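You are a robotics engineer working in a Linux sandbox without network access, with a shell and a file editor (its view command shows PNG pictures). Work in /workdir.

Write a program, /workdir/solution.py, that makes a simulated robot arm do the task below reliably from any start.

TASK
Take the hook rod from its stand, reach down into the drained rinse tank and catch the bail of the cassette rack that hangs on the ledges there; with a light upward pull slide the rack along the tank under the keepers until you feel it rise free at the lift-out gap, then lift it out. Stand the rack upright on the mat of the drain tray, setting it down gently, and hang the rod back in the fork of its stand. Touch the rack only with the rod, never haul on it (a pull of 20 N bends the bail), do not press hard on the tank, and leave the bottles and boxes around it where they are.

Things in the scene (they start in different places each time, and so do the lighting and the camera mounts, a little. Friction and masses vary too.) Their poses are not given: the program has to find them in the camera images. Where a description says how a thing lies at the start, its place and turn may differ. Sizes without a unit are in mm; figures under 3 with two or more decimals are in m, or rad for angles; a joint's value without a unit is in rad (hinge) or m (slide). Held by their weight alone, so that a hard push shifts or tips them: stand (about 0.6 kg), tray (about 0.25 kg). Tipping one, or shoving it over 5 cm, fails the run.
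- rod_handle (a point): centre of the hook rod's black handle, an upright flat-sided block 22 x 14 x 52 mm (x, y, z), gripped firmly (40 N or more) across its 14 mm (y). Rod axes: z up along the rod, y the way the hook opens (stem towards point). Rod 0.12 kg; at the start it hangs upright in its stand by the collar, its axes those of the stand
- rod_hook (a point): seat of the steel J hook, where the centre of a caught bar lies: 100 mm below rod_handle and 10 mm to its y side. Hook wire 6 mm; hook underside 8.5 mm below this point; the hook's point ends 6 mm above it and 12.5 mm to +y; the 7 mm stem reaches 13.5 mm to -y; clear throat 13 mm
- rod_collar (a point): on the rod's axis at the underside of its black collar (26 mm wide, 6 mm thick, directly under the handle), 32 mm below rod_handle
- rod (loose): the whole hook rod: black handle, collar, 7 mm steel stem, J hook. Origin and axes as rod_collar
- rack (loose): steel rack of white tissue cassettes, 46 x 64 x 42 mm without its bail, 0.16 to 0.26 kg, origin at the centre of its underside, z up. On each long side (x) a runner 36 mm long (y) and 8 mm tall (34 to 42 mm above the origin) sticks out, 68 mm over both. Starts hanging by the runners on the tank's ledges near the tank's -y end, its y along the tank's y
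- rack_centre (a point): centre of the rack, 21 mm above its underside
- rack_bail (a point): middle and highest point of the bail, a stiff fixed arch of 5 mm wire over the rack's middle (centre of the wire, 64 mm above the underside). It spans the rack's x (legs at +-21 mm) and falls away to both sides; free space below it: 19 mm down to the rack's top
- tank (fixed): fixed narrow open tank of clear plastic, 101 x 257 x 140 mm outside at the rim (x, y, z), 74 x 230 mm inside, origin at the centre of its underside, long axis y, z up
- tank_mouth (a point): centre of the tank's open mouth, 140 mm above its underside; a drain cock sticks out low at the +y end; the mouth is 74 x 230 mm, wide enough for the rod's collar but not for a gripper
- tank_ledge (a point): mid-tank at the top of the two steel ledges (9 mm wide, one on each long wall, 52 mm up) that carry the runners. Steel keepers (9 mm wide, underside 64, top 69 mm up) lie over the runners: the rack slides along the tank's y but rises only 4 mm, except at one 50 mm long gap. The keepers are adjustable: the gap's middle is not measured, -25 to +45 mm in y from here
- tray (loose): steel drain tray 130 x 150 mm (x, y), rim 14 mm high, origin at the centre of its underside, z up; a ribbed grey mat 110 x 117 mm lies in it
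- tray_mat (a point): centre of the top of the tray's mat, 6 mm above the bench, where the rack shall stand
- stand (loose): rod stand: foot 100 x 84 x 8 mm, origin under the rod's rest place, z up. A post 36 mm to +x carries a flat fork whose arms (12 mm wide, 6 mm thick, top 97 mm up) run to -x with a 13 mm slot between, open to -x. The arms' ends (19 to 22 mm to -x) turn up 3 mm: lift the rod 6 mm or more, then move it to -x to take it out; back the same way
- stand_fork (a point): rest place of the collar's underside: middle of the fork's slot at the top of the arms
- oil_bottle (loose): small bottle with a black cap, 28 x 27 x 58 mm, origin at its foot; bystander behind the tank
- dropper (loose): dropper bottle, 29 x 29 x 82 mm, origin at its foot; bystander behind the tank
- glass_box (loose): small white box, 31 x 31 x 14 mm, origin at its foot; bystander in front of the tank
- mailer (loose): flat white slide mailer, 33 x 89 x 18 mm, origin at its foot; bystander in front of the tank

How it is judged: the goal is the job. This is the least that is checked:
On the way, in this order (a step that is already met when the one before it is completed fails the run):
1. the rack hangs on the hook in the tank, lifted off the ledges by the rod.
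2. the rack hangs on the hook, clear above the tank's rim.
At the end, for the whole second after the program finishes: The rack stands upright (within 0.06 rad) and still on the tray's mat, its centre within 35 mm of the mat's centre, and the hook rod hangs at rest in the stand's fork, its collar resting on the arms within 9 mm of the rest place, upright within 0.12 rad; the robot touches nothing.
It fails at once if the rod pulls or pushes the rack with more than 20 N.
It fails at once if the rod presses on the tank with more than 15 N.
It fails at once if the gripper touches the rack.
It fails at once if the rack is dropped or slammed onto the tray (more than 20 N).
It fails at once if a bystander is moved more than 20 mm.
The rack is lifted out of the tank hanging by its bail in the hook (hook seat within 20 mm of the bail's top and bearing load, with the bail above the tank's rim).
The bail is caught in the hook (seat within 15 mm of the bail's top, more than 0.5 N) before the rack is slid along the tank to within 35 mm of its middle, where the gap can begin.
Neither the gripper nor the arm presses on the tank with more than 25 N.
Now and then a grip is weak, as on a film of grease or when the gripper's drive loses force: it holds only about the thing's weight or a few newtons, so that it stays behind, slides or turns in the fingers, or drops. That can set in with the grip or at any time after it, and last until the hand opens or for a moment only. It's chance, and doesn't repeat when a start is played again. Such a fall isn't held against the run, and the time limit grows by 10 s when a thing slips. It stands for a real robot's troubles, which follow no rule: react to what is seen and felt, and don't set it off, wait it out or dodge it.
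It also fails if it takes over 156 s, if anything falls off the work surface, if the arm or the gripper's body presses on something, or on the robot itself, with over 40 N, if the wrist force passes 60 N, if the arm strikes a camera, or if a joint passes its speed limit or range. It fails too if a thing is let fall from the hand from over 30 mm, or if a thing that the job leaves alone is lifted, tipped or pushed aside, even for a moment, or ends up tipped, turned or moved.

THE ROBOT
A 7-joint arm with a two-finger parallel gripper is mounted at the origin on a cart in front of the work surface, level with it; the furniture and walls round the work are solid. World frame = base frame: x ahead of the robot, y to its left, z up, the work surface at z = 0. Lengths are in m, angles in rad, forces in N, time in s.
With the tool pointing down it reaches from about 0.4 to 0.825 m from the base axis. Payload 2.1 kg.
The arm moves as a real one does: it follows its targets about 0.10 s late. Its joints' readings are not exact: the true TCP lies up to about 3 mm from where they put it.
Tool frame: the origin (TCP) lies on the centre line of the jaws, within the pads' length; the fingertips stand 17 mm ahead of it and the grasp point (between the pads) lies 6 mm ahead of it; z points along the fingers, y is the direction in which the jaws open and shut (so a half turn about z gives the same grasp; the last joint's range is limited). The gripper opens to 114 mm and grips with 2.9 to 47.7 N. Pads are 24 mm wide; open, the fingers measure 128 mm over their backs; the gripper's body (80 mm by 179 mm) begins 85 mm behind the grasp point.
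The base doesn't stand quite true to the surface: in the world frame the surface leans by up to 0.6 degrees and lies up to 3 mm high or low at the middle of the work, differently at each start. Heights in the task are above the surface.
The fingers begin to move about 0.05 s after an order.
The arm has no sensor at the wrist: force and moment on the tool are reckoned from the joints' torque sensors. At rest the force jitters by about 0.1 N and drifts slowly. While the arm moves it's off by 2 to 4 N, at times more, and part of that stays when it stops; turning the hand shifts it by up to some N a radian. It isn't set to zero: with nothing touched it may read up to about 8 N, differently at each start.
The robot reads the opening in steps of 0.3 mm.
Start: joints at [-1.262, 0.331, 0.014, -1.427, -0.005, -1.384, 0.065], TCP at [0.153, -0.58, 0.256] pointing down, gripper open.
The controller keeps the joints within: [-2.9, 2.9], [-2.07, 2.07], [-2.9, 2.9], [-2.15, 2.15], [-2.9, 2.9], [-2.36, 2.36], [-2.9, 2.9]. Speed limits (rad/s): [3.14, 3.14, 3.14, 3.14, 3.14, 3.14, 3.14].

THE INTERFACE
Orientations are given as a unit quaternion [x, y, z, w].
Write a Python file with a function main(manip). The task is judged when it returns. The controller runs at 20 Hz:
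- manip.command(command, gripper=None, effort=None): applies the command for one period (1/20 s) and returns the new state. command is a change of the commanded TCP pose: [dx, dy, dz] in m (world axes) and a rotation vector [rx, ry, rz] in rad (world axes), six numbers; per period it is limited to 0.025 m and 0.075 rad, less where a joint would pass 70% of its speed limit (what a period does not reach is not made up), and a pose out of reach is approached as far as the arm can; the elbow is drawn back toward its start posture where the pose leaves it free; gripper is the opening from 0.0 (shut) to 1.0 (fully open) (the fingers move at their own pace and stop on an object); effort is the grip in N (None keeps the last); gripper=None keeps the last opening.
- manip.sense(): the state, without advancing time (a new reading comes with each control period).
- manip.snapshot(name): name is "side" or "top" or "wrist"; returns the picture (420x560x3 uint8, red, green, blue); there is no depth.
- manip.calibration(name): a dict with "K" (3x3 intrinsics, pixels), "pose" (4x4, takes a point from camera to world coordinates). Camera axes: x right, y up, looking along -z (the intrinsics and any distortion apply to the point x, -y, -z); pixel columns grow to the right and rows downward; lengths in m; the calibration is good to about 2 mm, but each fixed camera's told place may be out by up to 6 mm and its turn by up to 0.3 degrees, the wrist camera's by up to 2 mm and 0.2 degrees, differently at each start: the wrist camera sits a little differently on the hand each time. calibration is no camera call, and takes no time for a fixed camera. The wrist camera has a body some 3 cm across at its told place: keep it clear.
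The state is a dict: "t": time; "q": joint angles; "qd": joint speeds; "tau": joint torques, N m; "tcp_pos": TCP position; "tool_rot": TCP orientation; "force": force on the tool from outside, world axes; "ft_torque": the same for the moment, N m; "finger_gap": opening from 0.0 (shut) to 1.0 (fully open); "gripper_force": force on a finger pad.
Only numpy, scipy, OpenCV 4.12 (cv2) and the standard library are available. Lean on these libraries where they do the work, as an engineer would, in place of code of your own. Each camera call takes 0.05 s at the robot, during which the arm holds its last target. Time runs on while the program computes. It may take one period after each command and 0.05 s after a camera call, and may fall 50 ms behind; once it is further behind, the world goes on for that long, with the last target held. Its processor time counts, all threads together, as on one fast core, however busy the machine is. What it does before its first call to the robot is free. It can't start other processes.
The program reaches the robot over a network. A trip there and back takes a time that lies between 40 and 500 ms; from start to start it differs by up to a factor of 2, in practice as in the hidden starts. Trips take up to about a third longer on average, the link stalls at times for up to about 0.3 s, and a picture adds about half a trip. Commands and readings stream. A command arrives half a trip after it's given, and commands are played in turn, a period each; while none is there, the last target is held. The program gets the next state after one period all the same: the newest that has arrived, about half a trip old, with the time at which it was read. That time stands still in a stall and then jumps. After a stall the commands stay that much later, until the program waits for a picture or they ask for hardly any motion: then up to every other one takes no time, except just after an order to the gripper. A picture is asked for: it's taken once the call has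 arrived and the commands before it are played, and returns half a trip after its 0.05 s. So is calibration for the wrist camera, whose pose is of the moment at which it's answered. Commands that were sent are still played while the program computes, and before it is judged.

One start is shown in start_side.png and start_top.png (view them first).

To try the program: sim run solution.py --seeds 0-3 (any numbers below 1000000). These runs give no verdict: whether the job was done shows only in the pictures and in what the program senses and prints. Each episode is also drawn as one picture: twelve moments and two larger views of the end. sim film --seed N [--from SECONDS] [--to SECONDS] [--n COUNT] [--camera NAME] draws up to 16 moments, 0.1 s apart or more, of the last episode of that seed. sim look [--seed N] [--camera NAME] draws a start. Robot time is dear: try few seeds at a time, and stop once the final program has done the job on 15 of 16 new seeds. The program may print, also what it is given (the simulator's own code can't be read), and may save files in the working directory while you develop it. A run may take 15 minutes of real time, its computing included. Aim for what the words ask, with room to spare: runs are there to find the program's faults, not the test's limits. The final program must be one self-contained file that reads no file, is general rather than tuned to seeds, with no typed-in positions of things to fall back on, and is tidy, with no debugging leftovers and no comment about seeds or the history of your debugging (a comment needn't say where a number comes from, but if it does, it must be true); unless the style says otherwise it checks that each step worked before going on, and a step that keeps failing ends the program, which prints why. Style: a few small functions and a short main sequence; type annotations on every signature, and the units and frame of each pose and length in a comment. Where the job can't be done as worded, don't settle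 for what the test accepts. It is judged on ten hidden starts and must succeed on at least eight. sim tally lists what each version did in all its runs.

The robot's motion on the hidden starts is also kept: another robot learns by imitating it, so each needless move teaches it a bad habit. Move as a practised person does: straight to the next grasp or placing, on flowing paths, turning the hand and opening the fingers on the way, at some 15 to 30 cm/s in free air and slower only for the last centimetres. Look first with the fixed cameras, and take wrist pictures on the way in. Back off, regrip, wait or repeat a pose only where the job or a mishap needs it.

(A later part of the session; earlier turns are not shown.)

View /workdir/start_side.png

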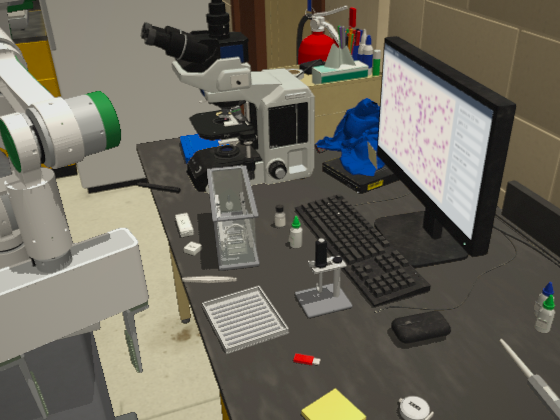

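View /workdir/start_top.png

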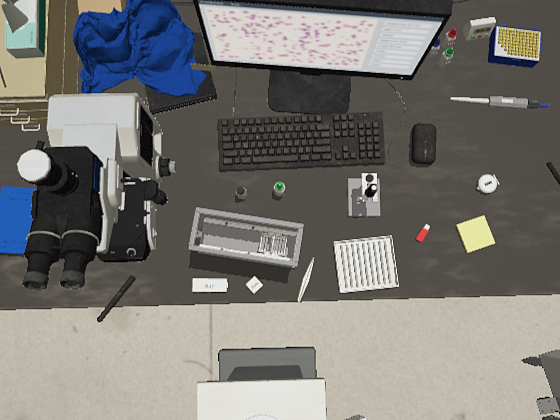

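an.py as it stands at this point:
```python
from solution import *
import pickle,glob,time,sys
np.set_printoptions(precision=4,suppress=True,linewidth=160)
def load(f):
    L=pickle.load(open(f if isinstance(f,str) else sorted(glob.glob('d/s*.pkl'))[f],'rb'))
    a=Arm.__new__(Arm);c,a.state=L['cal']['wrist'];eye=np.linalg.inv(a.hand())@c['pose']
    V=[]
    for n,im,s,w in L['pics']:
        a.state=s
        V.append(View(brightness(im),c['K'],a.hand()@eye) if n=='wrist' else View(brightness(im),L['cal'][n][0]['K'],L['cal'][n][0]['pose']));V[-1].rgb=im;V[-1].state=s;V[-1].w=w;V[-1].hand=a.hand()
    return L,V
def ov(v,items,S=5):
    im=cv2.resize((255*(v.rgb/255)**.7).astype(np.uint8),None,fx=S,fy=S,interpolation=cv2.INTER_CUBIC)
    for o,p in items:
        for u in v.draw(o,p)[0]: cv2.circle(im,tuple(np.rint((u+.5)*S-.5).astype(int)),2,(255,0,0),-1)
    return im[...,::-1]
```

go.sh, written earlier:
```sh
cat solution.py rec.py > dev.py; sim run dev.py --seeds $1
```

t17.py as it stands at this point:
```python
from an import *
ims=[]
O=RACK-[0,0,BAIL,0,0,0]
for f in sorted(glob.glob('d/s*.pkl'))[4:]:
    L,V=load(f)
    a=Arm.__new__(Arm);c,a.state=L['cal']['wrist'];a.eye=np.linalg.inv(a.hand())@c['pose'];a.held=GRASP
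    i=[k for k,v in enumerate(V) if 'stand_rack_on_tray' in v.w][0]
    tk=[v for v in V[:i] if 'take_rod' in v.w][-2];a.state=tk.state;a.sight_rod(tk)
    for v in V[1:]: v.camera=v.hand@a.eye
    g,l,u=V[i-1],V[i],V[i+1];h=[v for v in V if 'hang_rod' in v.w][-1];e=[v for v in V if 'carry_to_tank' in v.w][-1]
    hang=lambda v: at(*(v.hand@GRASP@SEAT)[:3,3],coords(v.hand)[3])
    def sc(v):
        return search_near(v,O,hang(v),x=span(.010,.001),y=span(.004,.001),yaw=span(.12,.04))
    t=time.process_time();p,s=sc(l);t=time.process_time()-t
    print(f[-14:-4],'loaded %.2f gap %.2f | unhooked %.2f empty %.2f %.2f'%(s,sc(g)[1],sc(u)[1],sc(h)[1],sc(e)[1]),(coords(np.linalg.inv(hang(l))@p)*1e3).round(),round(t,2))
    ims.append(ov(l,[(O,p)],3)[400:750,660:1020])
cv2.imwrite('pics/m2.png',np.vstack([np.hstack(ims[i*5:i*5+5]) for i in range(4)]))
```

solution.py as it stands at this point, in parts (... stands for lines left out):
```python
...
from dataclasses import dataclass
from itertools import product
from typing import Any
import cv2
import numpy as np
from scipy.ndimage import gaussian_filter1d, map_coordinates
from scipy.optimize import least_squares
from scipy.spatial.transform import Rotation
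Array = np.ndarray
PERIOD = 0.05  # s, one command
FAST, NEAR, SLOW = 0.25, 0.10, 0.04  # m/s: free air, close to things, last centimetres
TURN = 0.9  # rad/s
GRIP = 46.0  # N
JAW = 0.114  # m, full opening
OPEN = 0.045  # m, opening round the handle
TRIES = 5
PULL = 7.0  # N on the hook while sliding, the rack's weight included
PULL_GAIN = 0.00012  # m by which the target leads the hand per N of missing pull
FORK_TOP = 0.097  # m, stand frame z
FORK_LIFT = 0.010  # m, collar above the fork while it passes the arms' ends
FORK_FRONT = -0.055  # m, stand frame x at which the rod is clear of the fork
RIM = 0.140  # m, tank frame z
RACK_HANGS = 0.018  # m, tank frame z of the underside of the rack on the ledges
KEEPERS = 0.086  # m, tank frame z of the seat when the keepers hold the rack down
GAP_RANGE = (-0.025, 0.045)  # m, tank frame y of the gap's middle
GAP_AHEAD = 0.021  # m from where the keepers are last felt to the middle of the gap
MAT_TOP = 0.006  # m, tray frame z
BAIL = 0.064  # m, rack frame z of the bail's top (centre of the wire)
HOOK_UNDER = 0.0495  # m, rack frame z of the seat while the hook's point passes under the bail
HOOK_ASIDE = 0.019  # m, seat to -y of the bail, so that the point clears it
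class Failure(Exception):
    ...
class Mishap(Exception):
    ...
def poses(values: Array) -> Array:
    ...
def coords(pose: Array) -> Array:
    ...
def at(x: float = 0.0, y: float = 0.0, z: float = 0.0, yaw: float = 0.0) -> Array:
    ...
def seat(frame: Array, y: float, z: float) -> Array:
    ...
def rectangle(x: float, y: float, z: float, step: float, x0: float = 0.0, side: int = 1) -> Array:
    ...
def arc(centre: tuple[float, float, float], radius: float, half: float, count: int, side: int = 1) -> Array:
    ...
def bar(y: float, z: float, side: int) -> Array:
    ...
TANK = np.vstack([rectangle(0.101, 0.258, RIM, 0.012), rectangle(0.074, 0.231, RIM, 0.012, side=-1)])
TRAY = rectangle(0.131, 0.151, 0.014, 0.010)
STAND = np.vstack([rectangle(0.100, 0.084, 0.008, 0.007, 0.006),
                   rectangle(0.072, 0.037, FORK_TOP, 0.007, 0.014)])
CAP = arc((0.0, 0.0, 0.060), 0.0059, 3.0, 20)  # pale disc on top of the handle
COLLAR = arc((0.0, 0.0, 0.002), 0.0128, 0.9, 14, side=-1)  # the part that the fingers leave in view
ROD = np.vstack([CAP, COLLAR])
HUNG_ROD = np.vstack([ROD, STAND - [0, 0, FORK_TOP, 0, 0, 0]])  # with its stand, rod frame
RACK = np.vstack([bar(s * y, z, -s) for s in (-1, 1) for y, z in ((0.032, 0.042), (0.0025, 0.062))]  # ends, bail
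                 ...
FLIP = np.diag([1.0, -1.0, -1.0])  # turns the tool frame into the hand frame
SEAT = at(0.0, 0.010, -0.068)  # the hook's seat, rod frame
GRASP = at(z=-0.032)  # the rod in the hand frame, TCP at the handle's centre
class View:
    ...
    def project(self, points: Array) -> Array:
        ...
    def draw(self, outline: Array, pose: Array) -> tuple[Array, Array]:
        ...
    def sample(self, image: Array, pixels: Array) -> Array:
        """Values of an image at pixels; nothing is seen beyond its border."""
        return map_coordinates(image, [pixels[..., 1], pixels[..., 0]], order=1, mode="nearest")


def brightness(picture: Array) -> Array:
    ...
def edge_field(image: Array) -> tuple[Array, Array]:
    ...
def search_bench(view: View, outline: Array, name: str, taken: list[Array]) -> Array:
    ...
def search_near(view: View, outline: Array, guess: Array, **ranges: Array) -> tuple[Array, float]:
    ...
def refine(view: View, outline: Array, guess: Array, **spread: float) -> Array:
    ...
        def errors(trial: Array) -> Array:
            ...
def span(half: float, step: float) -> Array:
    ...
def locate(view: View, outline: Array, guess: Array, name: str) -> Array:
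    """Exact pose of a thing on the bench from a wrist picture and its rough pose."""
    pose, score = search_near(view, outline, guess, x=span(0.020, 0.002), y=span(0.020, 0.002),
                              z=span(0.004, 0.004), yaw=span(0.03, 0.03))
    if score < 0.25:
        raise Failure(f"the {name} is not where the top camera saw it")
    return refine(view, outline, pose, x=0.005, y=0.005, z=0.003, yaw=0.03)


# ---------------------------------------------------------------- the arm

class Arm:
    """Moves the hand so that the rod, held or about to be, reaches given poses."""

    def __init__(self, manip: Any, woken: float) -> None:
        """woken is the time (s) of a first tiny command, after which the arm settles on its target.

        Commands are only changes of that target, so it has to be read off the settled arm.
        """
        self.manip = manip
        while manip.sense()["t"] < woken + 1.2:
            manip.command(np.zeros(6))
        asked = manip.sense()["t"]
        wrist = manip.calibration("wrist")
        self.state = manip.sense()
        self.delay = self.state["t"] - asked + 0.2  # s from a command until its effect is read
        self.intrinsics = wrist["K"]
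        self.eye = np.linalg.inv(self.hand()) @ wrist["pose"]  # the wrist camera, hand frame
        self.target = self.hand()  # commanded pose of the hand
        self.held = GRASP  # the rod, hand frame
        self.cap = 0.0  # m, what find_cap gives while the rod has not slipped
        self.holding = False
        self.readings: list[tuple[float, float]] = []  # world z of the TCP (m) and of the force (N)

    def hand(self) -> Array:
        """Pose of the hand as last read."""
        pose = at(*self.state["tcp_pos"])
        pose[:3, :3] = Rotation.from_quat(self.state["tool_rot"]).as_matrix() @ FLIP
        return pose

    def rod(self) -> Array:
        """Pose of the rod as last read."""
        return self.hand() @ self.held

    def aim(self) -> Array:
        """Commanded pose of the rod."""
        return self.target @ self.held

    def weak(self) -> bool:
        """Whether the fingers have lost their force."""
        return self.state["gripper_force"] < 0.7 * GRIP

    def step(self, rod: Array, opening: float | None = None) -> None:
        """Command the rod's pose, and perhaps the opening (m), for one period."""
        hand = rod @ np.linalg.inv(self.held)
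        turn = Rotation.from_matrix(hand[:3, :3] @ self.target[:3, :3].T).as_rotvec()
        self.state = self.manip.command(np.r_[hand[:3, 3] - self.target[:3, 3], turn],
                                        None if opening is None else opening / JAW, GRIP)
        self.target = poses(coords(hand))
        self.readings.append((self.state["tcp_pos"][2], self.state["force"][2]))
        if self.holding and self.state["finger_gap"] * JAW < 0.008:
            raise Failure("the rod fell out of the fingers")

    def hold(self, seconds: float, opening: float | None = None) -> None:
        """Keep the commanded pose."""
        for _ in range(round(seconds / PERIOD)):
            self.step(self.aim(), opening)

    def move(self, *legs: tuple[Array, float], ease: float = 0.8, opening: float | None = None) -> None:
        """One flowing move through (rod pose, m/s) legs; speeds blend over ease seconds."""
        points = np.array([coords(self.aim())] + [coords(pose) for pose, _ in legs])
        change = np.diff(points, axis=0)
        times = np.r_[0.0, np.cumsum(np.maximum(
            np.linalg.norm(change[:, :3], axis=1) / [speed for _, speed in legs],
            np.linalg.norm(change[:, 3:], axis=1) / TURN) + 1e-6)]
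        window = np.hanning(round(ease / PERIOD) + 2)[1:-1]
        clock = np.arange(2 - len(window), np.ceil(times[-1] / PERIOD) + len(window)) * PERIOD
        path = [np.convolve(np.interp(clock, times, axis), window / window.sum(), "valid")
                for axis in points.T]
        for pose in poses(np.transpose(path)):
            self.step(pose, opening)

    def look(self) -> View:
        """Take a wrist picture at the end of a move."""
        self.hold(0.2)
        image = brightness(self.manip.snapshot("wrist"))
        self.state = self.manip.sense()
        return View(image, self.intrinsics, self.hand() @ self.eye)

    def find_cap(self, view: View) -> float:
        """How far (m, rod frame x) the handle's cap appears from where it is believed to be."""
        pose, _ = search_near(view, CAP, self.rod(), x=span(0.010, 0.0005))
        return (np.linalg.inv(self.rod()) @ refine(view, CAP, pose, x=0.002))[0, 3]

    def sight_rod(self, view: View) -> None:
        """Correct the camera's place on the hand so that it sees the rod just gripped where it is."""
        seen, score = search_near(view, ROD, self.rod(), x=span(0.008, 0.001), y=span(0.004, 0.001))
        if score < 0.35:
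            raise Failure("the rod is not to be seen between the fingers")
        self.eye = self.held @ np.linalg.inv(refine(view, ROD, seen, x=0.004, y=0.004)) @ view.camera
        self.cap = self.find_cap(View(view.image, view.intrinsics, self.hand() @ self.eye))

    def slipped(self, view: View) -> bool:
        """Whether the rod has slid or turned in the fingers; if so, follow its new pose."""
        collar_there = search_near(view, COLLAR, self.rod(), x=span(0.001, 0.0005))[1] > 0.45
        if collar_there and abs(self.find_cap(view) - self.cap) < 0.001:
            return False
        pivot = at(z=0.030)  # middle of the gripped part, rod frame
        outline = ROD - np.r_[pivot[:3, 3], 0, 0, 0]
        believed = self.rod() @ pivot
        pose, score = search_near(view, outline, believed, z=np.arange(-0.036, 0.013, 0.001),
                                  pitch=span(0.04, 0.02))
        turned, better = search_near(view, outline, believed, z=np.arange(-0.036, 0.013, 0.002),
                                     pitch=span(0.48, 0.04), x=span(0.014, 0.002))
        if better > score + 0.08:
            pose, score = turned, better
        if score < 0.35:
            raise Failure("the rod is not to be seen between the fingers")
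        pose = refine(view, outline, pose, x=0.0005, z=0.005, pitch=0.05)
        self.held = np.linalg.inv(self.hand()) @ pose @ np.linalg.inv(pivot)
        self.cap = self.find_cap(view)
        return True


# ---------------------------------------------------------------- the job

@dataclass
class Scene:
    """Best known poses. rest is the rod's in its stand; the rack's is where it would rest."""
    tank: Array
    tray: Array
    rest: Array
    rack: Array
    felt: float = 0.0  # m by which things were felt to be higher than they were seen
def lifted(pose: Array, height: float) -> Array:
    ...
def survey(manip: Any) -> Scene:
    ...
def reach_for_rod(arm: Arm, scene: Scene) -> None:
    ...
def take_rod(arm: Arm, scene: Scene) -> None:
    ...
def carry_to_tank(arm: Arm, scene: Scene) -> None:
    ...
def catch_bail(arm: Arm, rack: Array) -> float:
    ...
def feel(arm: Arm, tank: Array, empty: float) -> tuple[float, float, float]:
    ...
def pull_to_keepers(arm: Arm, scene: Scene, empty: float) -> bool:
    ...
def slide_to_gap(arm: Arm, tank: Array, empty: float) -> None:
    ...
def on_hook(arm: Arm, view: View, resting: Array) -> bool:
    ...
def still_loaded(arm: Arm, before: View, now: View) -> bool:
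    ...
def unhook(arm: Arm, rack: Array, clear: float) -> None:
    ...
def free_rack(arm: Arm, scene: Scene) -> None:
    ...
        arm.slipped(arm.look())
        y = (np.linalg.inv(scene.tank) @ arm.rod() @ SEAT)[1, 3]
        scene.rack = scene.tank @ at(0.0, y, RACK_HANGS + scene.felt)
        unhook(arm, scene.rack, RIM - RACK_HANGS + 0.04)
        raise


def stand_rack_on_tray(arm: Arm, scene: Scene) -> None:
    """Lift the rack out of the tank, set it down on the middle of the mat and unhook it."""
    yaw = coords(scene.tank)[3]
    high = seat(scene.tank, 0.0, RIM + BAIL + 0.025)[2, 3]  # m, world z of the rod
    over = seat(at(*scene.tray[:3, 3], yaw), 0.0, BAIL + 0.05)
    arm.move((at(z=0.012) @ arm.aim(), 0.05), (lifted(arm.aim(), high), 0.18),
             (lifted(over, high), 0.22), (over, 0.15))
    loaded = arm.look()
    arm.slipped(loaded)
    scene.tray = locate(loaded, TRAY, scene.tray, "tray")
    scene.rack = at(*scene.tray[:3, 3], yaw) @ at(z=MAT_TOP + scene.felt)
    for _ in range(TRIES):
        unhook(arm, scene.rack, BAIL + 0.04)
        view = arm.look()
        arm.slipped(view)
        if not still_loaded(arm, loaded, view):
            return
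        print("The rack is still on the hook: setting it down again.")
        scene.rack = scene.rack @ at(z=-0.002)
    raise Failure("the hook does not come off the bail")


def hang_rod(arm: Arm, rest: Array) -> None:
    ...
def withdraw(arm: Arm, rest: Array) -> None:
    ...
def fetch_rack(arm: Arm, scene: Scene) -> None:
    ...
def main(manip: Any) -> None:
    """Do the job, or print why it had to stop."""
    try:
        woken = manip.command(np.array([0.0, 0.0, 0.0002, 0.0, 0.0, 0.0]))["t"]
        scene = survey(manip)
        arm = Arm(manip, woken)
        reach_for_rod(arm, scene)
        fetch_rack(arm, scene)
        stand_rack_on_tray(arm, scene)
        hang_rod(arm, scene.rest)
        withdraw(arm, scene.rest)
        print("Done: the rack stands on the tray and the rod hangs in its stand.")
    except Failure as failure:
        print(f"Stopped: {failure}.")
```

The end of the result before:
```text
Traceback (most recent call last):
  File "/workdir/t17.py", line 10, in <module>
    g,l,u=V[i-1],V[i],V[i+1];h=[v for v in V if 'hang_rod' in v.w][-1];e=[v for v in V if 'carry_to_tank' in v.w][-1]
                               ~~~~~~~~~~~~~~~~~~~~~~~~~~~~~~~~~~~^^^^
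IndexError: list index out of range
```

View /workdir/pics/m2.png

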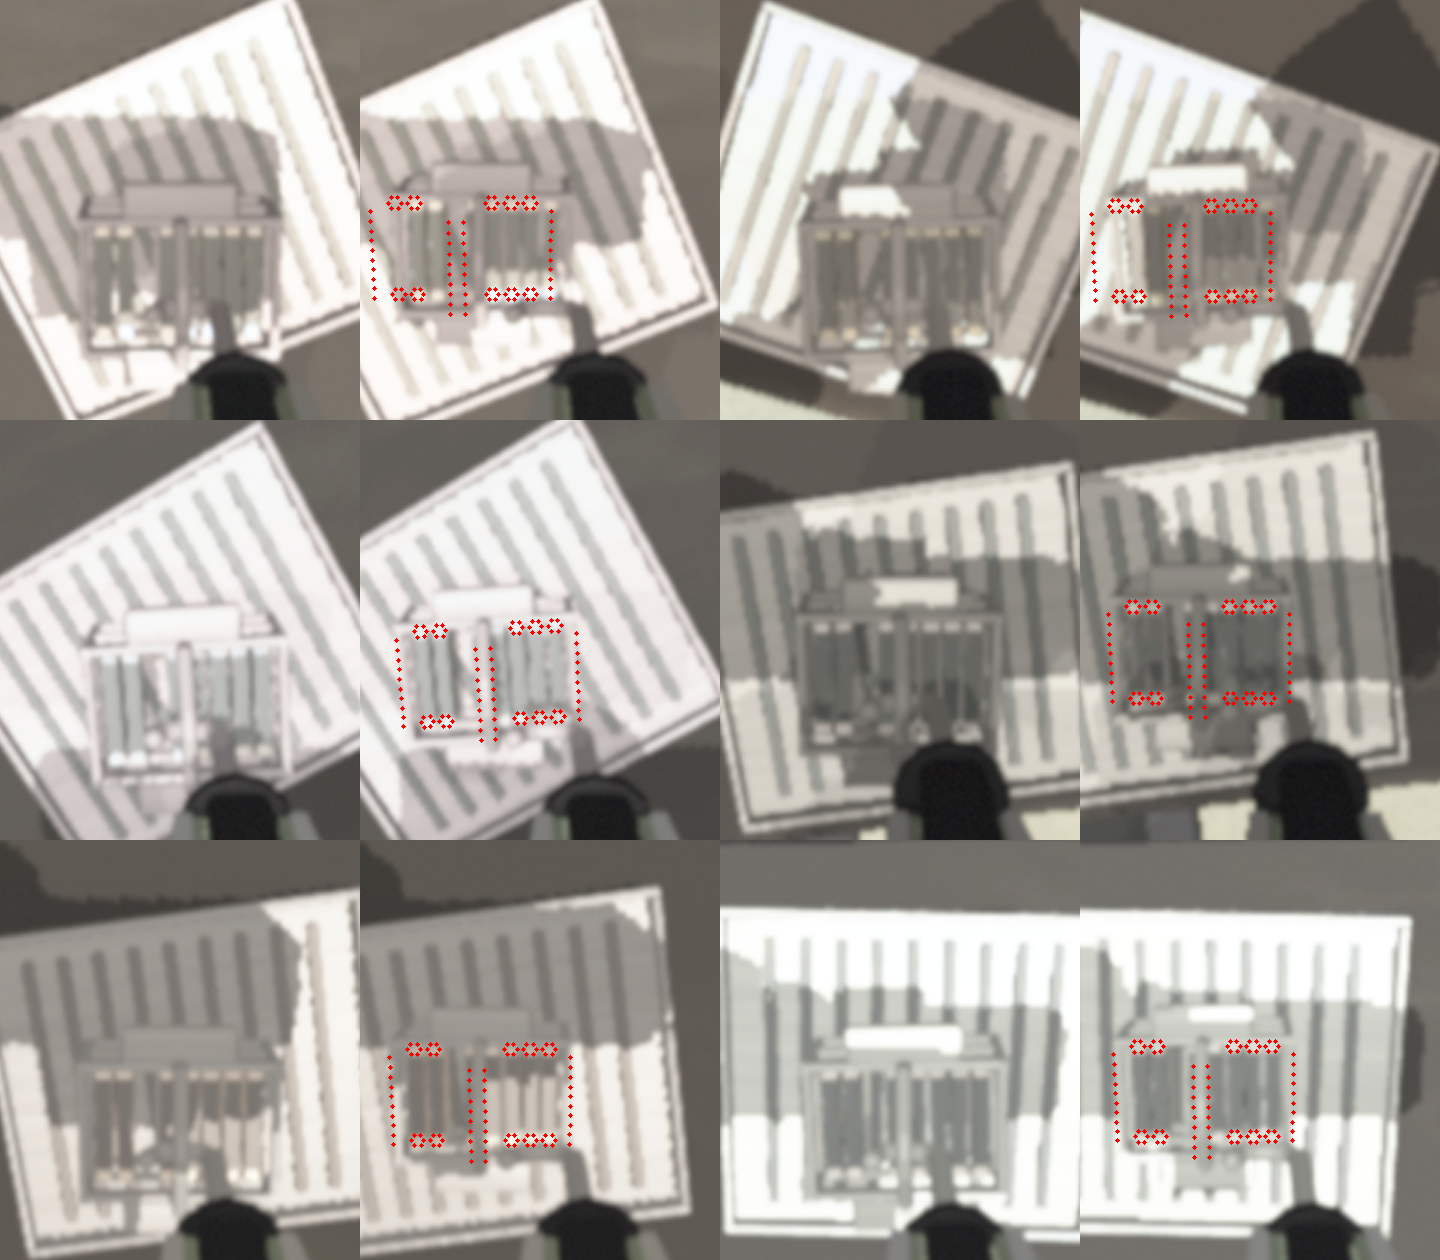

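```bash
cd /workdir && sed -i 's/\[4:\]:/[8:]:/; s/for i in range(4)\]))/for i in range(3)]))/' t17.py && python3 t17.py
```

View /workdir/pics/m2.png

```text
32129_6322 loaded 0.25 gap 0.49 | unhooked 0.16 empty 0.16 0.14 [1. 3. 0. 0. 0. 0.] 0.03
32482_4338 loaded 0.21 gap 0.43 | unhooked 0.15 empty 0.13 0.14 [-1.  0.  0. 40.  0.  0.] 0.03
33897_7221 loaded 0.35 gap 0.50 | unhooked 0.17 empty 0.13 0.16 [ 0. -0.  0. 40.  0.  0.] 0.02
33921_5178 loaded 0.37 gap 0.57 | unhooked 0.13 empty 0.11 0.22 [1. 1. 0. 0. 0. 0.] 0.03
34334_6014 loaded 0.19 gap 0.42 | unhooked 0.14 empty 0.10 0.16 [-9. -3.  0. 40.  0.  0.] 0.03
31626_5192 loaded 0.26 gap 0.41 | unhooked 0.13 empty 0.11 0.13 [ 3. -1.  0. 40.  0.  0.] 0.02
31653_4792 loaded 0.30 gap 0.47 | unhooked 0.14 empty 0.11 0.12 [ 3. -1.  0.  0.  0.  0.] 0.02
32817_5073 loaded 0.34 gap 0.48 | unhooked 0.17 empty 0.15 0.18 [ 1.  0.  0. 80.  0.  0.] 0.03
35294_6888 loaded 0.23 gap 0.30 | unhooked 0.20 empty 0.14 0.18 [1. 0. 0. 0. 0. 0.] 0.02
31434_5003 loaded 0.26 gap 0.47 | unhooked 0.18 empty 0.12 0.16 [3. 1. 0. 0. 0. 0.] 0.03
32066_5005 loaded 0.37 gap 0.45 | unhooked 0.12 empty 0.08 0.09 [2. 1. 0. 0. 0. 0.] 0.03
32204_7725 loaded 0.18 gap 0.34 | unhooked 0.14 empty 0.10 0.14 [  3.  -2.   0. 120.   0.   0.] 0.03
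33861_5393 loaded 0.44 gap 0.51 | unhooked 0.20 empty 0.10 0.19 [3. 0. 0. 0. 0. 0.] 0.02
30374_6530 loaded 0.21 gap 0.24 | unhooked 0.17 empty 0.12 0.16 [2. 0. 0. 0. 0. 0.] 0.03
31799_6737 loaded 0.16 gap 0.35 | unhooked 0.16 empty 0.10 0.18 [  3.  -4.   0. 120.   0.   0.] 0.02
34262_3554 loaded 0.27 gap 0.45 | unhooked 0.16 empty 0.08 0.12 [ 2. -0.  0.  0.  0.  0.] 0.02
31799_6737 loaded 0.20 gap 0.37 | unhooked 0.17 empty 0.10 0.15 [ 1.  0.  0. 80.  0.  0.] 0.02
```

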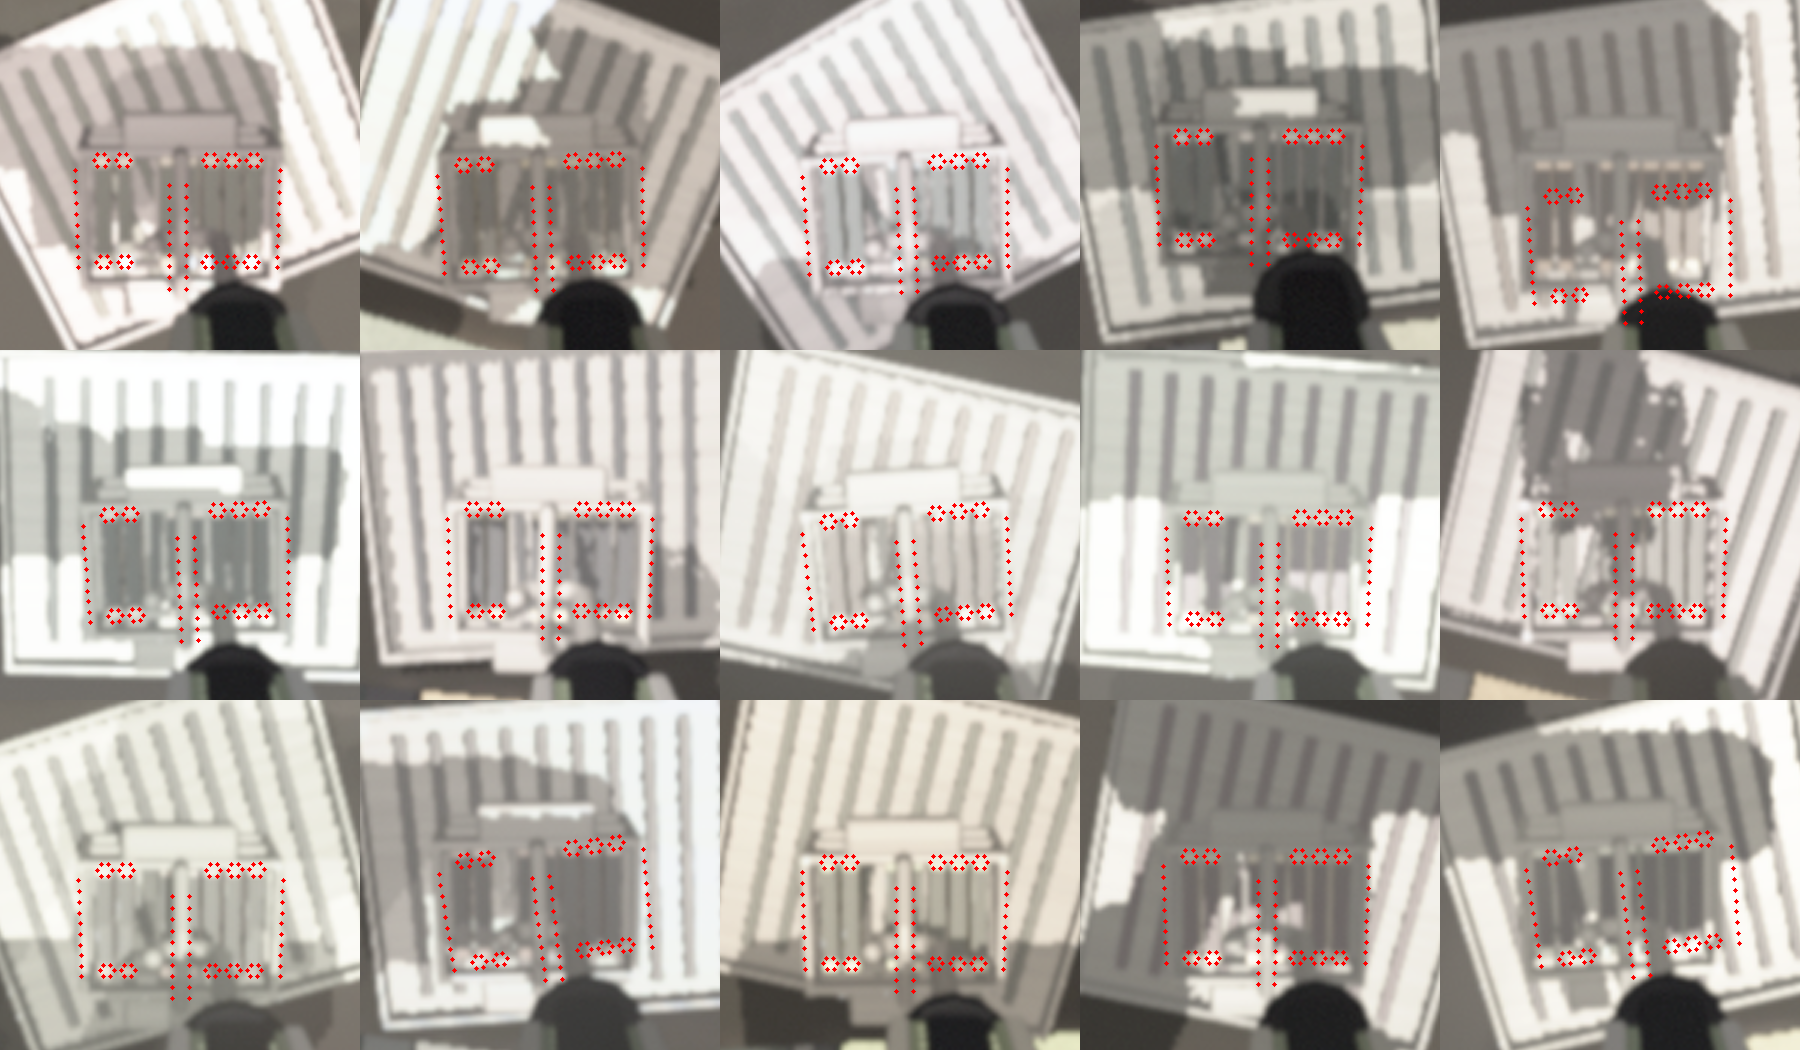

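```bash
cd /workdir && python3 - <<'E'
s=open('solution.py').read()
def rep(a,b):
    global s
    assert s.count(a)==1,a
    s=s.replace(a,b)
rep('''def stand_rack_on_tray(arm: Arm, scene: Scene) -> None:
    """Lift the rack out of the tank, set it down on the middle of the mat and unhook it."""
''','''def stand_rack_on_tray(arm: Arm, scene: Scene) -> bool:
    """Lift the rack out, set it on the middle of the mat and unhook it; true if it is seen there."""
''')
rep('''        if not still_loaded(arm, loaded, view):
            return
''','''        if not still_loaded(arm, loaded, view):
            return search_near(view, RACK, scene.rack, x=span(0.008, 0.001), y=span(0.008, 0.001),
                               yaw=span(0.12, 0.04))[1] > 0.22
''')
rep('''        stand_rack_on_tray(arm, scene)
        hang_rod(arm, scene.rest)
        withdraw(arm, scene.rest)
''','''        standing = stand_rack_on_tray(arm, scene)
        hang_rod(arm, scene.rest)
        withdraw(arm, scene.rest)
        if not standing:
            raise Failure("the rack was not to be seen standing on the mat")
''')
rep('"""Values of an image at pixels; nothing is seen beyond its border."""','"""Values of an image at pixels (column, row); beyond its border there are no edges."""')
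rep('''    """Best known poses. rest is the rod's in its stand; the rack's is where it would rest."""''','''    """Best known poses (world frame). rest is the rod's in its stand, rack is where that would rest."""''')
rep("TRIES = 5\n","TRIES = 5  # of a step, before the program gives up\n")
open('solution.py','w').write(s)
E
awk 'length>110' solution.py; python3 -m pyflakes solution.py 2>&1 | head; sim run solution.py --seeds 21-24
```

```text
RACK = np.vstack([bar(s * y, z, -s) for s in (-1, 1) for y, z in ((0.032, 0.042), (0.0025, 0.062))]  # ends, bail
seed 21: ran (45.95 s, 0.68 s of it while the program computed)
  peaks (forces smoothed over 0.04 s; joint_speed as a share of its limit): {'wrist_N': 8.38, 'joint_speed': 0.24}
  printed:
    Done: the rack stands on the tray and the rod hangs in its stand.
seed 22: ran (49.99 s, 0.68 s of it while the program computed)
  peaks (forces smoothed over 0.04 s; joint_speed as a share of its limit): {'wrist_N': 10.32, 'joint_speed': 0.19}
  printed:
    Done: the rack stands on the tray and the rod hangs in its stand.
seed 23: ran (99.35 s, 1.09 s of it while the program computed)
  peaks (forces smoothed over 0.04 s; joint_speed as a share of its limit): {'wrist_N': 11.62, 'joint_speed': 0.25}
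  printed:
    The grip on the rod is poor: gripping again.
    The grip on the rod is poor: gripping again.
    Starting again from the stand: the grip gave way on the way to the tank.
    Starting again from the stand: the grip gave way in the tank.
    Done: the rack stands on the tray and the rod hangs in its stand.
seed 24: ran (51.1 s, 0.65 s of it while the program computed)
  peaks (forces smoothed over 0.04 s; joint_speed as a share of its limit): {'wrist_N': 8.37, 'joint_speed': 0.2}
  printed:
    The grip on the rod is poor: gripping again.
    Done: the rack stands on the tray and the rod hangs in its stand.
seed 21 drawn, picture: /workdir/pics/film_35_21.png
seed 22 drawn, picture: /workdir/pics/film_35_22.png
seed 23 drawn, picture: /workdir/pics/film_35_23.png
seed 24 drawn, picture: /workdir/pics/film_35_24.png
4 run
```

```bash
cd /workdir && cat > ends.py <<'E'
import cv2,glob,sys,numpy as np,os
r=[]
for s in sys.argv[1:]:
    im=cv2.imread(max(glob.glob(f'pics/film_*_{s}.png'),key=os.path.getmtime))
    a=np.hstack([cv2.resize(im[450:675,900:1200],None,fx=2,fy=2,interpolation=cv2.INTER_CUBIC),im[675:]]);cv2.putText(a,s,(10,60),0,1,(0,0,255),2);r.append(a)
cv2.imwrite('pics/e.png',np.vstack(r))
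E
python3 ends.py 21 22 23 24; sh go.sh 23
```

View /workdir/pics/e.png

```text
seed 23: ran (64.28 s, 0.95 s of it while the program computed)
  peaks (forces smoothed over 0.04 s; joint_speed as a share of its limit): {'wrist_N': 8.78, 'joint_speed': 0.25}
  printed:
    Starting again from the stand: the grip gave way on the way to the tank.
    Done: the rack stands on the tray and the rod hangs in its stand.
    surv:0.43 y=-58.0 loca:0.68 [ 413.3 -237.8  102.1  157. ] sigh:0.76 slip:0.90 slip:0.87 slip:0.80 slip:0.80 d-4.6 SLIP [ -1.   -0.   -4.6  -0.  -54.5  -0. ] slip:0.91 slip:0.78 slip:0.78 d2.9 SLIP [ 0.7  0.   3.  -0.  44.5  0. ] sigh:0.80 slip:0.91 slip:0.87 loca:0.56 [526.6  55.2   2.5 -82.5] carr:0.58 y=-58.0 keepers True felt 1.5 empty -1.1 delay 0.74 gap at 35.9 slip:0.89 slip:0.91 loca:0.74 [ 591.1 -257.     5.7  -60.2] slip:0.91 stan:0.41 slip:0.91 with:0.88
    weak [] [] 0
    /workdir/d/s1799216463.18_32293_4287.pkl
seed 23 drawn, picture: /workdir/pics/film_36_23.png
1 run
```

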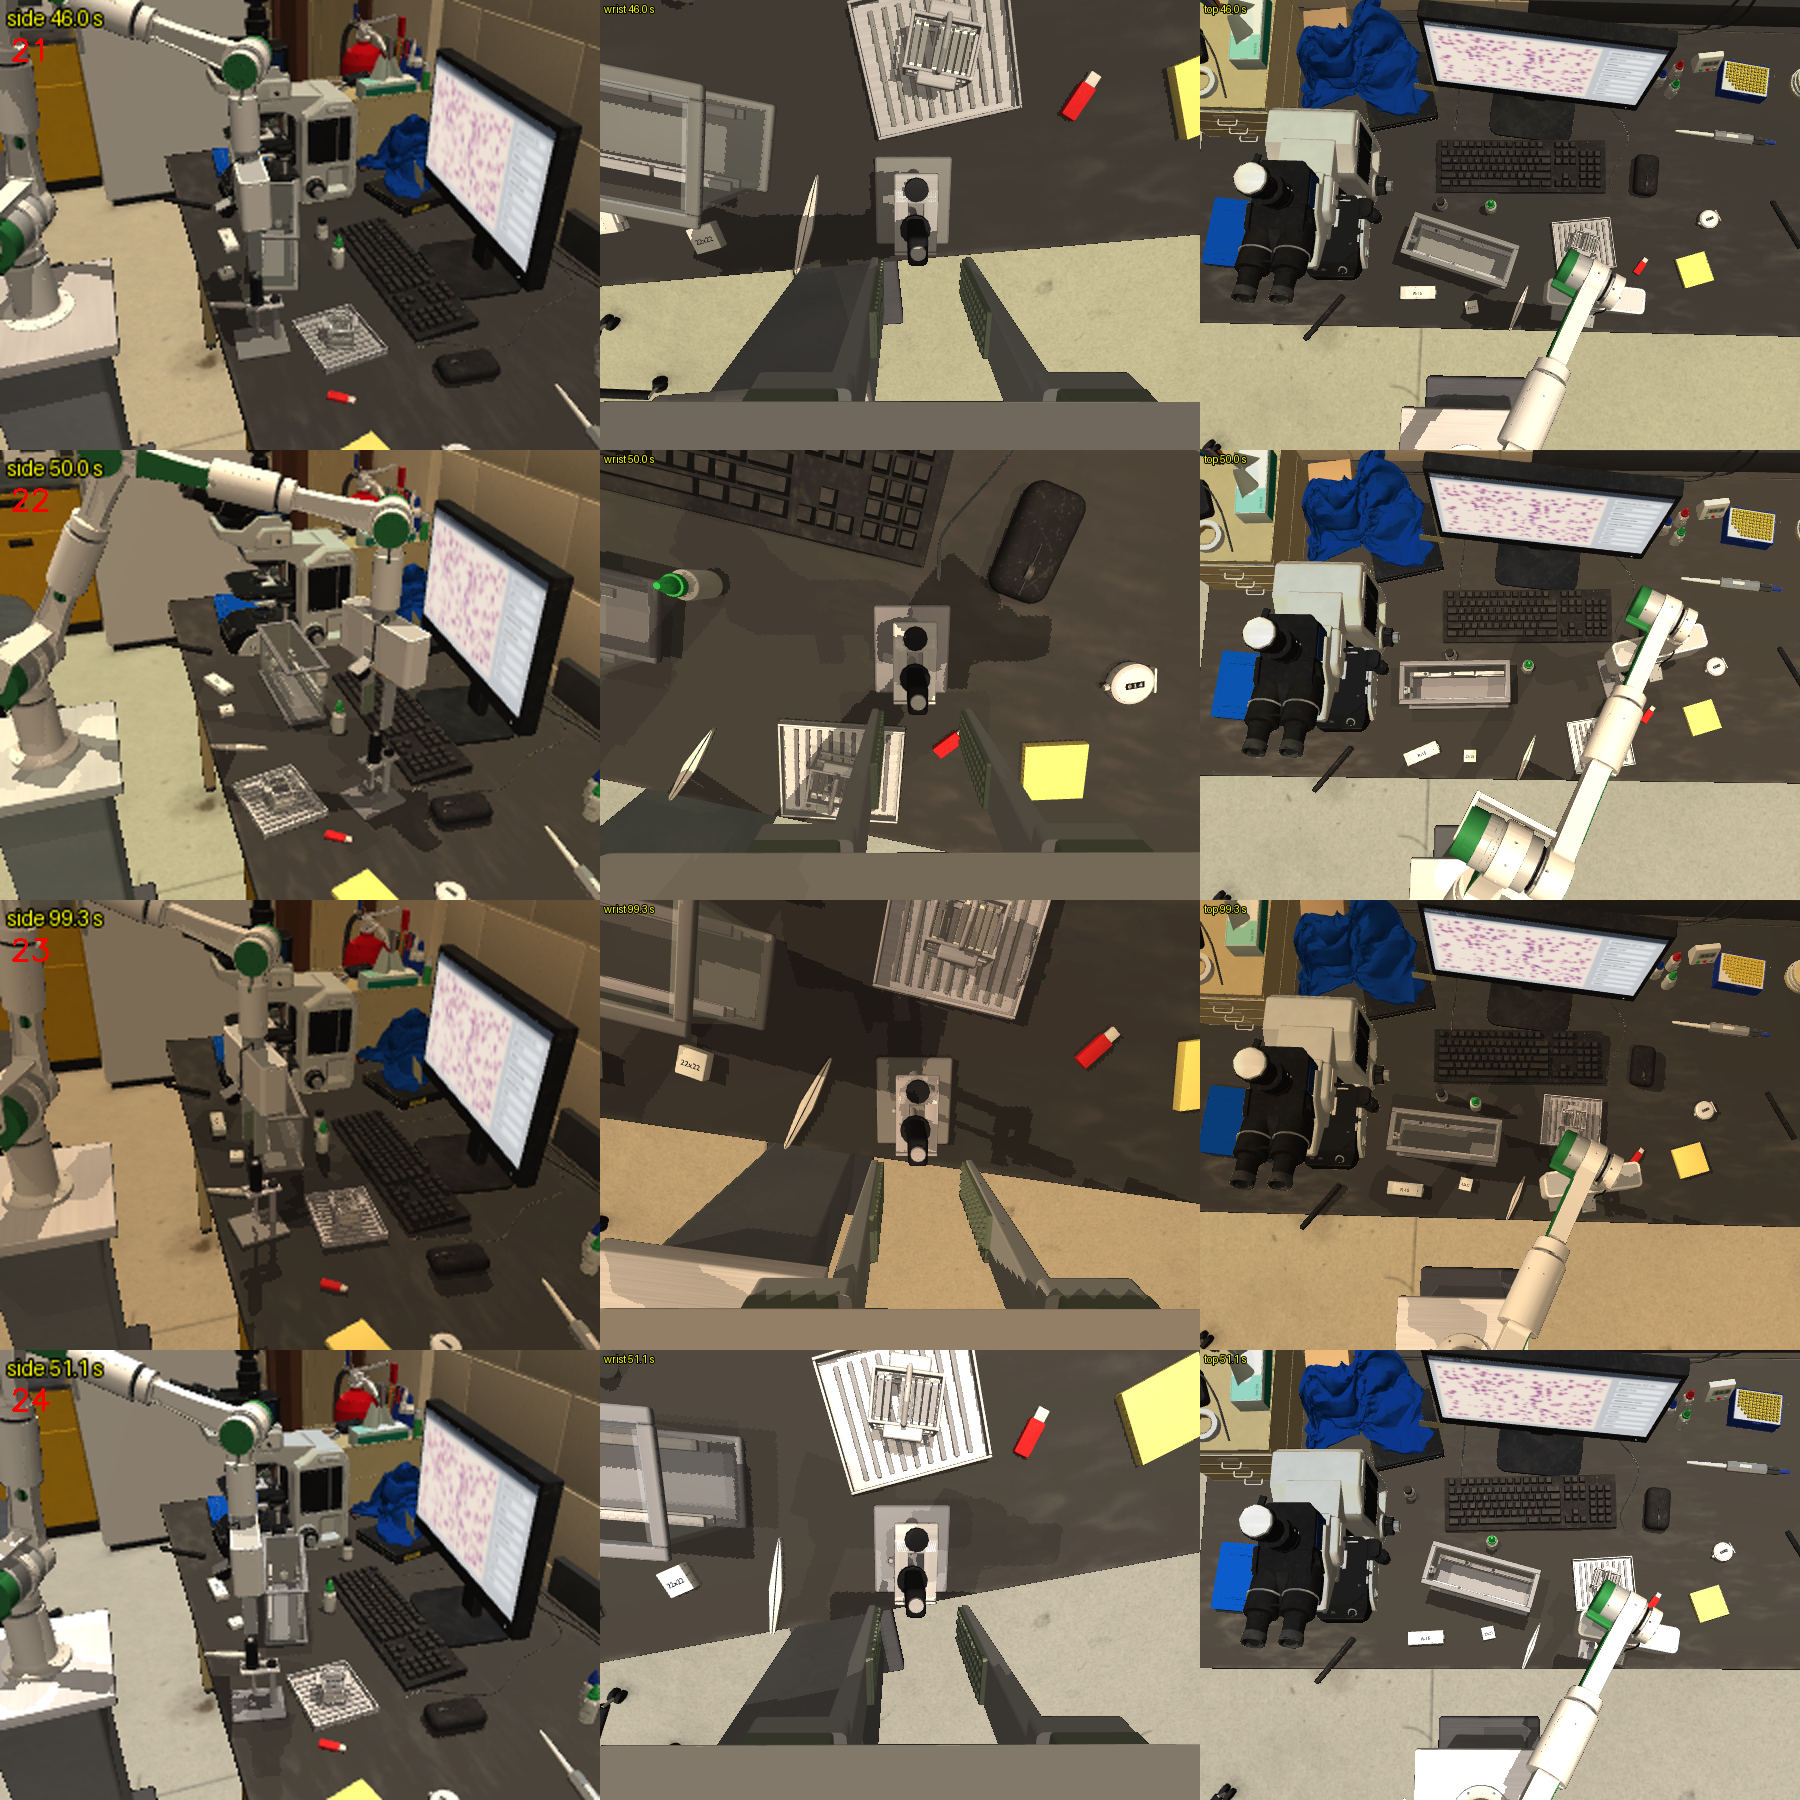

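```bash
cd /workdir && cat > t18.py <<'E'
from an import *
L,V=load(-1)
a=Arm.__new__(Arm);c,a.state=L['cal']['wrist'];a.eye=np.linalg.inv(a.hand())@c['pose'];a.held=GRASP
a.state=V[2].state;a.sight_rod(V[2]);ims=[]
for v in V[2:]:
    v.camera=v.hand@a.eye;a.state=v.state
    p,s=search_near(v,CAP,a.rod(),x=span(0.010,0.0005));r=refine(v,CAP,p,x=.002)
    print(v.w,round(s,2),round(a.find_cap(v)*1e3,2),round((np.linalg.inv(a.rod())@p)[0,3]*1e3,2))
    u=v.project((a.rod()@at(z=.04))[:3,3]).astype(int)
    ims.append(ov(v,[(CAP,r),(COLLAR,a.rod())],6)[(u[1]-50)*6:(u[1]+45)*6,(u[0]-25)*6:(u[0]+25)*6])
cv2.imwrite('pics/m2.png',np.vstack([np.hstack(ims[i*5:i*5+5]) for i in range(2)]))
E
python3 t18.py
```

View /workdir/pics/m2.png

```text
['fetch_rack', 'take_rod', 'look'] 0.72 -0.18 -0.5
['fetch_rack', 'take_rod', 'look'] 0.72 -0.17 -0.5
['fetch_rack', 'carry_to_tank', 'look'] 0.75 -1.3 -0.5
['fetch_rack', 'hang_rod', 'look'] 0.73 -0.12 0.0
['fetch_rack', 'take_rod', 'look'] 0.72 1.27 1.0
['fetch_rack', 'take_rod', 'look'] 0.7 1.28 1.0
['fetch_rack', 'carry_to_tank', 'look'] 0.74 1.0 1.0
['fetch_rack', 'free_rack', 'look'] 0.76 1.32 1.0
['stand_rack_on_tray', 'look'] 0.77 1.41 1.5
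['stand_rack_on_tray', 'look'] 0.73 1.0 1.5
['hang_rod', 'look'] 0.7 1.29 1.0
['withdraw', 'look'] 0.03 9.5 9.5
```

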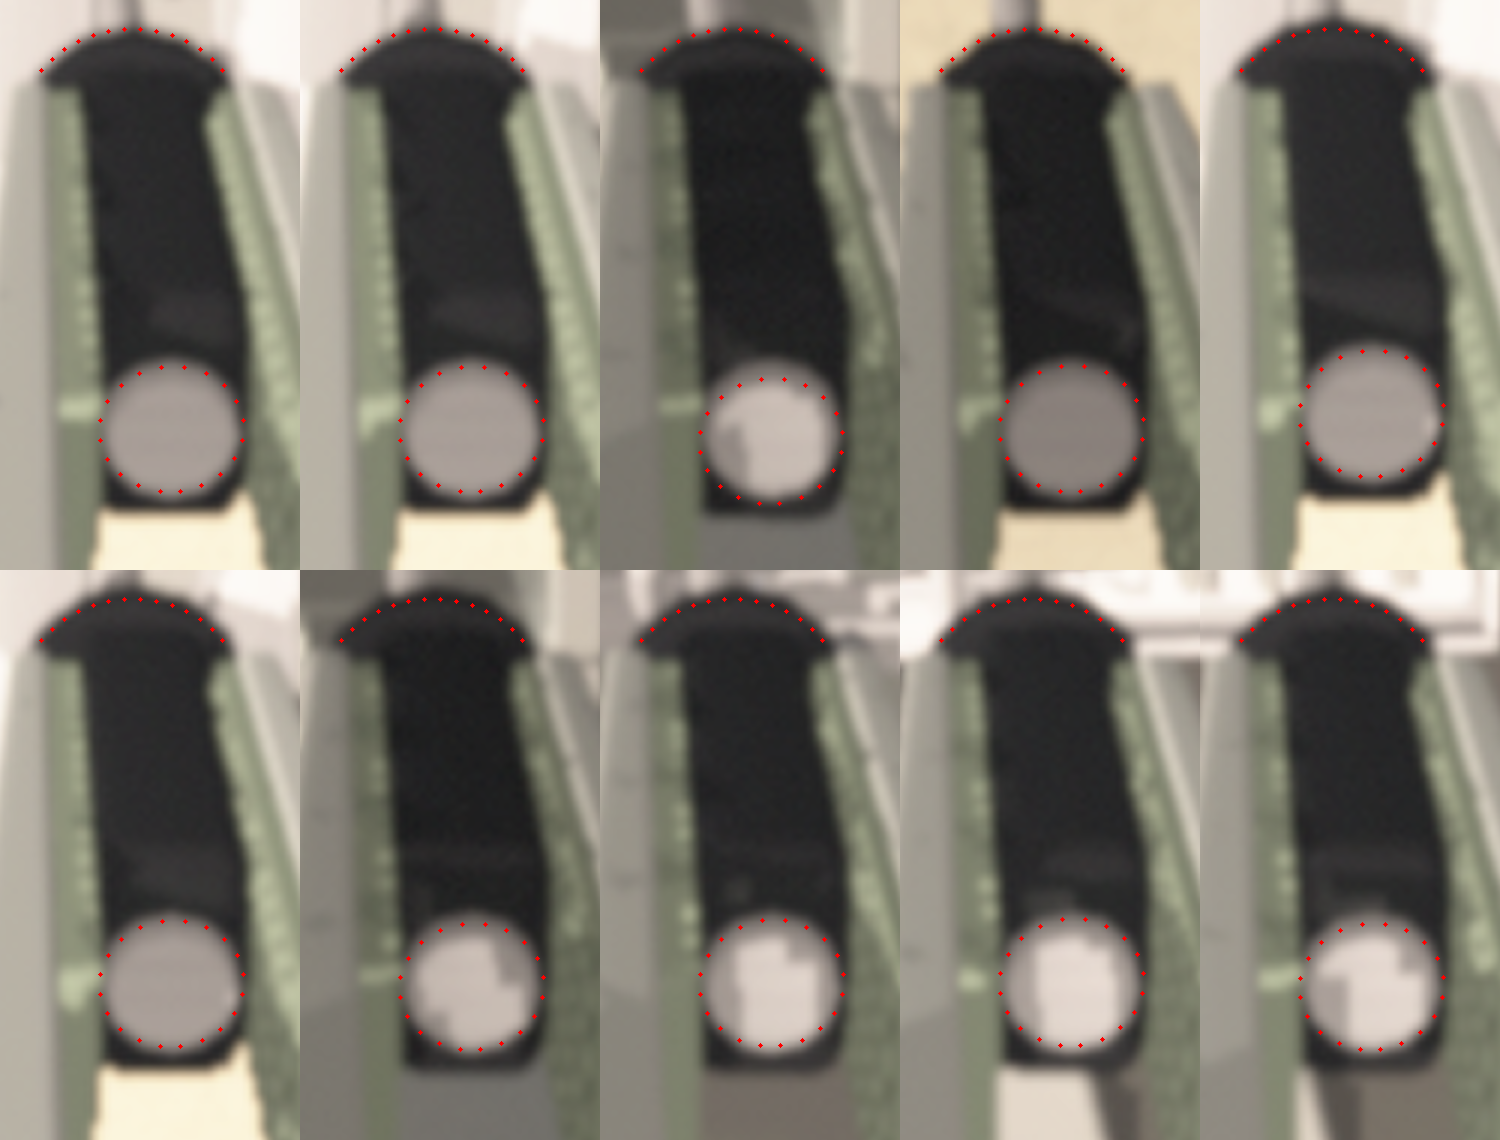

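```bash
cd /workdir && cat > t19.py <<'E'
from an import *
for clip in (300,120,100,80):
  D=[];F=[];S=[]
  for f in sorted(glob.glob('d/s*.pkl'))[8:]:
    L,V=load(f)
    a=Arm.__new__(Arm);c,a.state=L['cal']['wrist'];a.eye=np.linalg.inv(a.hand())@c['pose'];a.held=GRASP
    for v in V: v.image=np.minimum(v.image,np.log(clip+10))
    on=False
    for k,v in enumerate(V[2:-1],2):
        a.state=v.state;a.held=GRASP;v.camera=v.hand@a.eye
        if 'take_rod' in v.w and v.hand[2,3]<V[2].hand[2,3]+.004:
            on=v.state['gripper_force']>40
            if on: a.sight_rod(v)
            continue
        if not on: continue
        d=(a.find_cap(v)-a.cap)*1e3;cap=a.cap;S.append(search_near(v,COLLAR,a.rod(),x=span(.001,.0005))[1])
        a.cap=1;a.slipped(v);a.cap=cap;e=coords(np.linalg.inv(GRASP)@a.held)*1e3
        if abs(d)>.6: print('  ',f[-14:-4],v.w[-2],round(d,2),e.round(1))
        if not ('189.97' in f and abs(d)>1): D.append(d);F.append(e)
  print(clip,len(D),'cap sd %.2f max %.2f'%(np.std(D),np.abs(D).max()),'fit mean',np.mean(F,0).round(1),'sd',np.std(F,0).round(1),'max',np.abs(F).max(0).round(1),'collar min %.2f'%min(S))
E
python3 t19.py
```

```text
   31799_6737 free_rack 2.66 [-0.2 -0.  -3.8 -0.   4.  -0. ]
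   31799_6737 free_rack 2.9 [-0.2 -0.  -4.   0.   5.8 -0. ]
   31799_6737 hang_rod 2.99 [-0.   0.  -4.2  0.   3.   0. ]
   32293_4287 carry_to_tank -1.13 [ -1.   -0.   -4.6  -0.  -54.5  -0. ]
300 118 cap sd 0.16 max 1.13 fit mean [  0.4  -0.   -0.3  -0.  -15.7  -0. ] sd [ 0.4  0.   0.8  0.  13.1  0. ] max [ 1.3  0.   4.6  0.  54.5  0. ] collar min 0.71
   31799_6737 free_rack 2.72 [-0.3  0.  -3.9  0.   6.  -0. ]
   31799_6737 free_rack 2.96 [-0.3 -0.  -4.1  0.   7.1 -0. ]
   31799_6737 hang_rod 3.03 [ 0.1 -0.  -4.2  0.   2.2  0. ]
120 118 cap sd 0.11 max 0.50 fit mean [ 0.3 -0.  -0.  -0.  -9.5 -0. ] sd [ 0.4  0.   0.7  0.  12.1  0. ] max [ 1.4  0.   2.3  0.  41.   0. ] collar min 0.71
   31799_6737 free_rack 2.71 [-0.3  0.  -3.8 -0.   7.4 -0. ]
   31799_6737 free_rack 2.96 [-0.3 -0.  -3.9  0.   9.  -0. ]
   31799_6737 hang_rod 3.01 [ 0.3  0.  -3.6  0.   4.  -0. ]
100 118 cap sd 0.11 max 0.48 fit mean [ 0.4  0.   0.3 -0.  -5.2  0. ] sd [ 0.5  0.   0.6  0.  11.1  0. ] max [ 1.7  0.   1.8  0.  28.6  0. ] collar min 0.71
   34334_6014 carry_to_tank -0.63 [ 1.5 -0.   1.9  0.   2.2 -0. ]
   34334_6014 stand_rack_on_tray -0.62 [ 0.6  0.   1.7 -0.  15.6  0. ]
   34334_6014 stand_rack_on_tray -0.61 [ 0.7 -0.   1.8  0.  14.6 -0. ]
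   35294_6888 carry_to_tank 0.64 [ 1.  -0.   2.   0.   6.1  0. ]
   35294_6888 stand_rack_on_tray 0.7 [-0.2  0.   1.8 -0.  24.1 -0. ]
   31434_5003 stand_rack_on_tray -0.62 [ 0.2 -0.   1.4 -0.   1.9  0. ]
   31434_5003 stand_rack_on_tray -0.6 [ 0.4  0.   1.6  0.  -0.8  0. ]
   33861_5393 free_rack -0.61 [  0.7  -0.    1.5   0.  -10.9   0. ]
   31799_6737 free_rack 2.6 [-0.3  0.  -2.9 -0.  13.6 -0. ]
   31799_6737 free_rack 2.86 [-0.2 -0.  -3.   0.  15.5 -0. ]
   31799_6737 hang_rod 2.97 [ 0.6  0.  -2.3  0.  11.2 -0. ]
80 118 cap sd 0.26 max 0.70 fit mean [ 0.5 -0.   1.   0.   1.6  0. ] sd [ 0.5  0.   0.8  0.  11.5  0. ] max [ 2.   0.   3.2  0.  27.5  0. ] collar min 0.66
```

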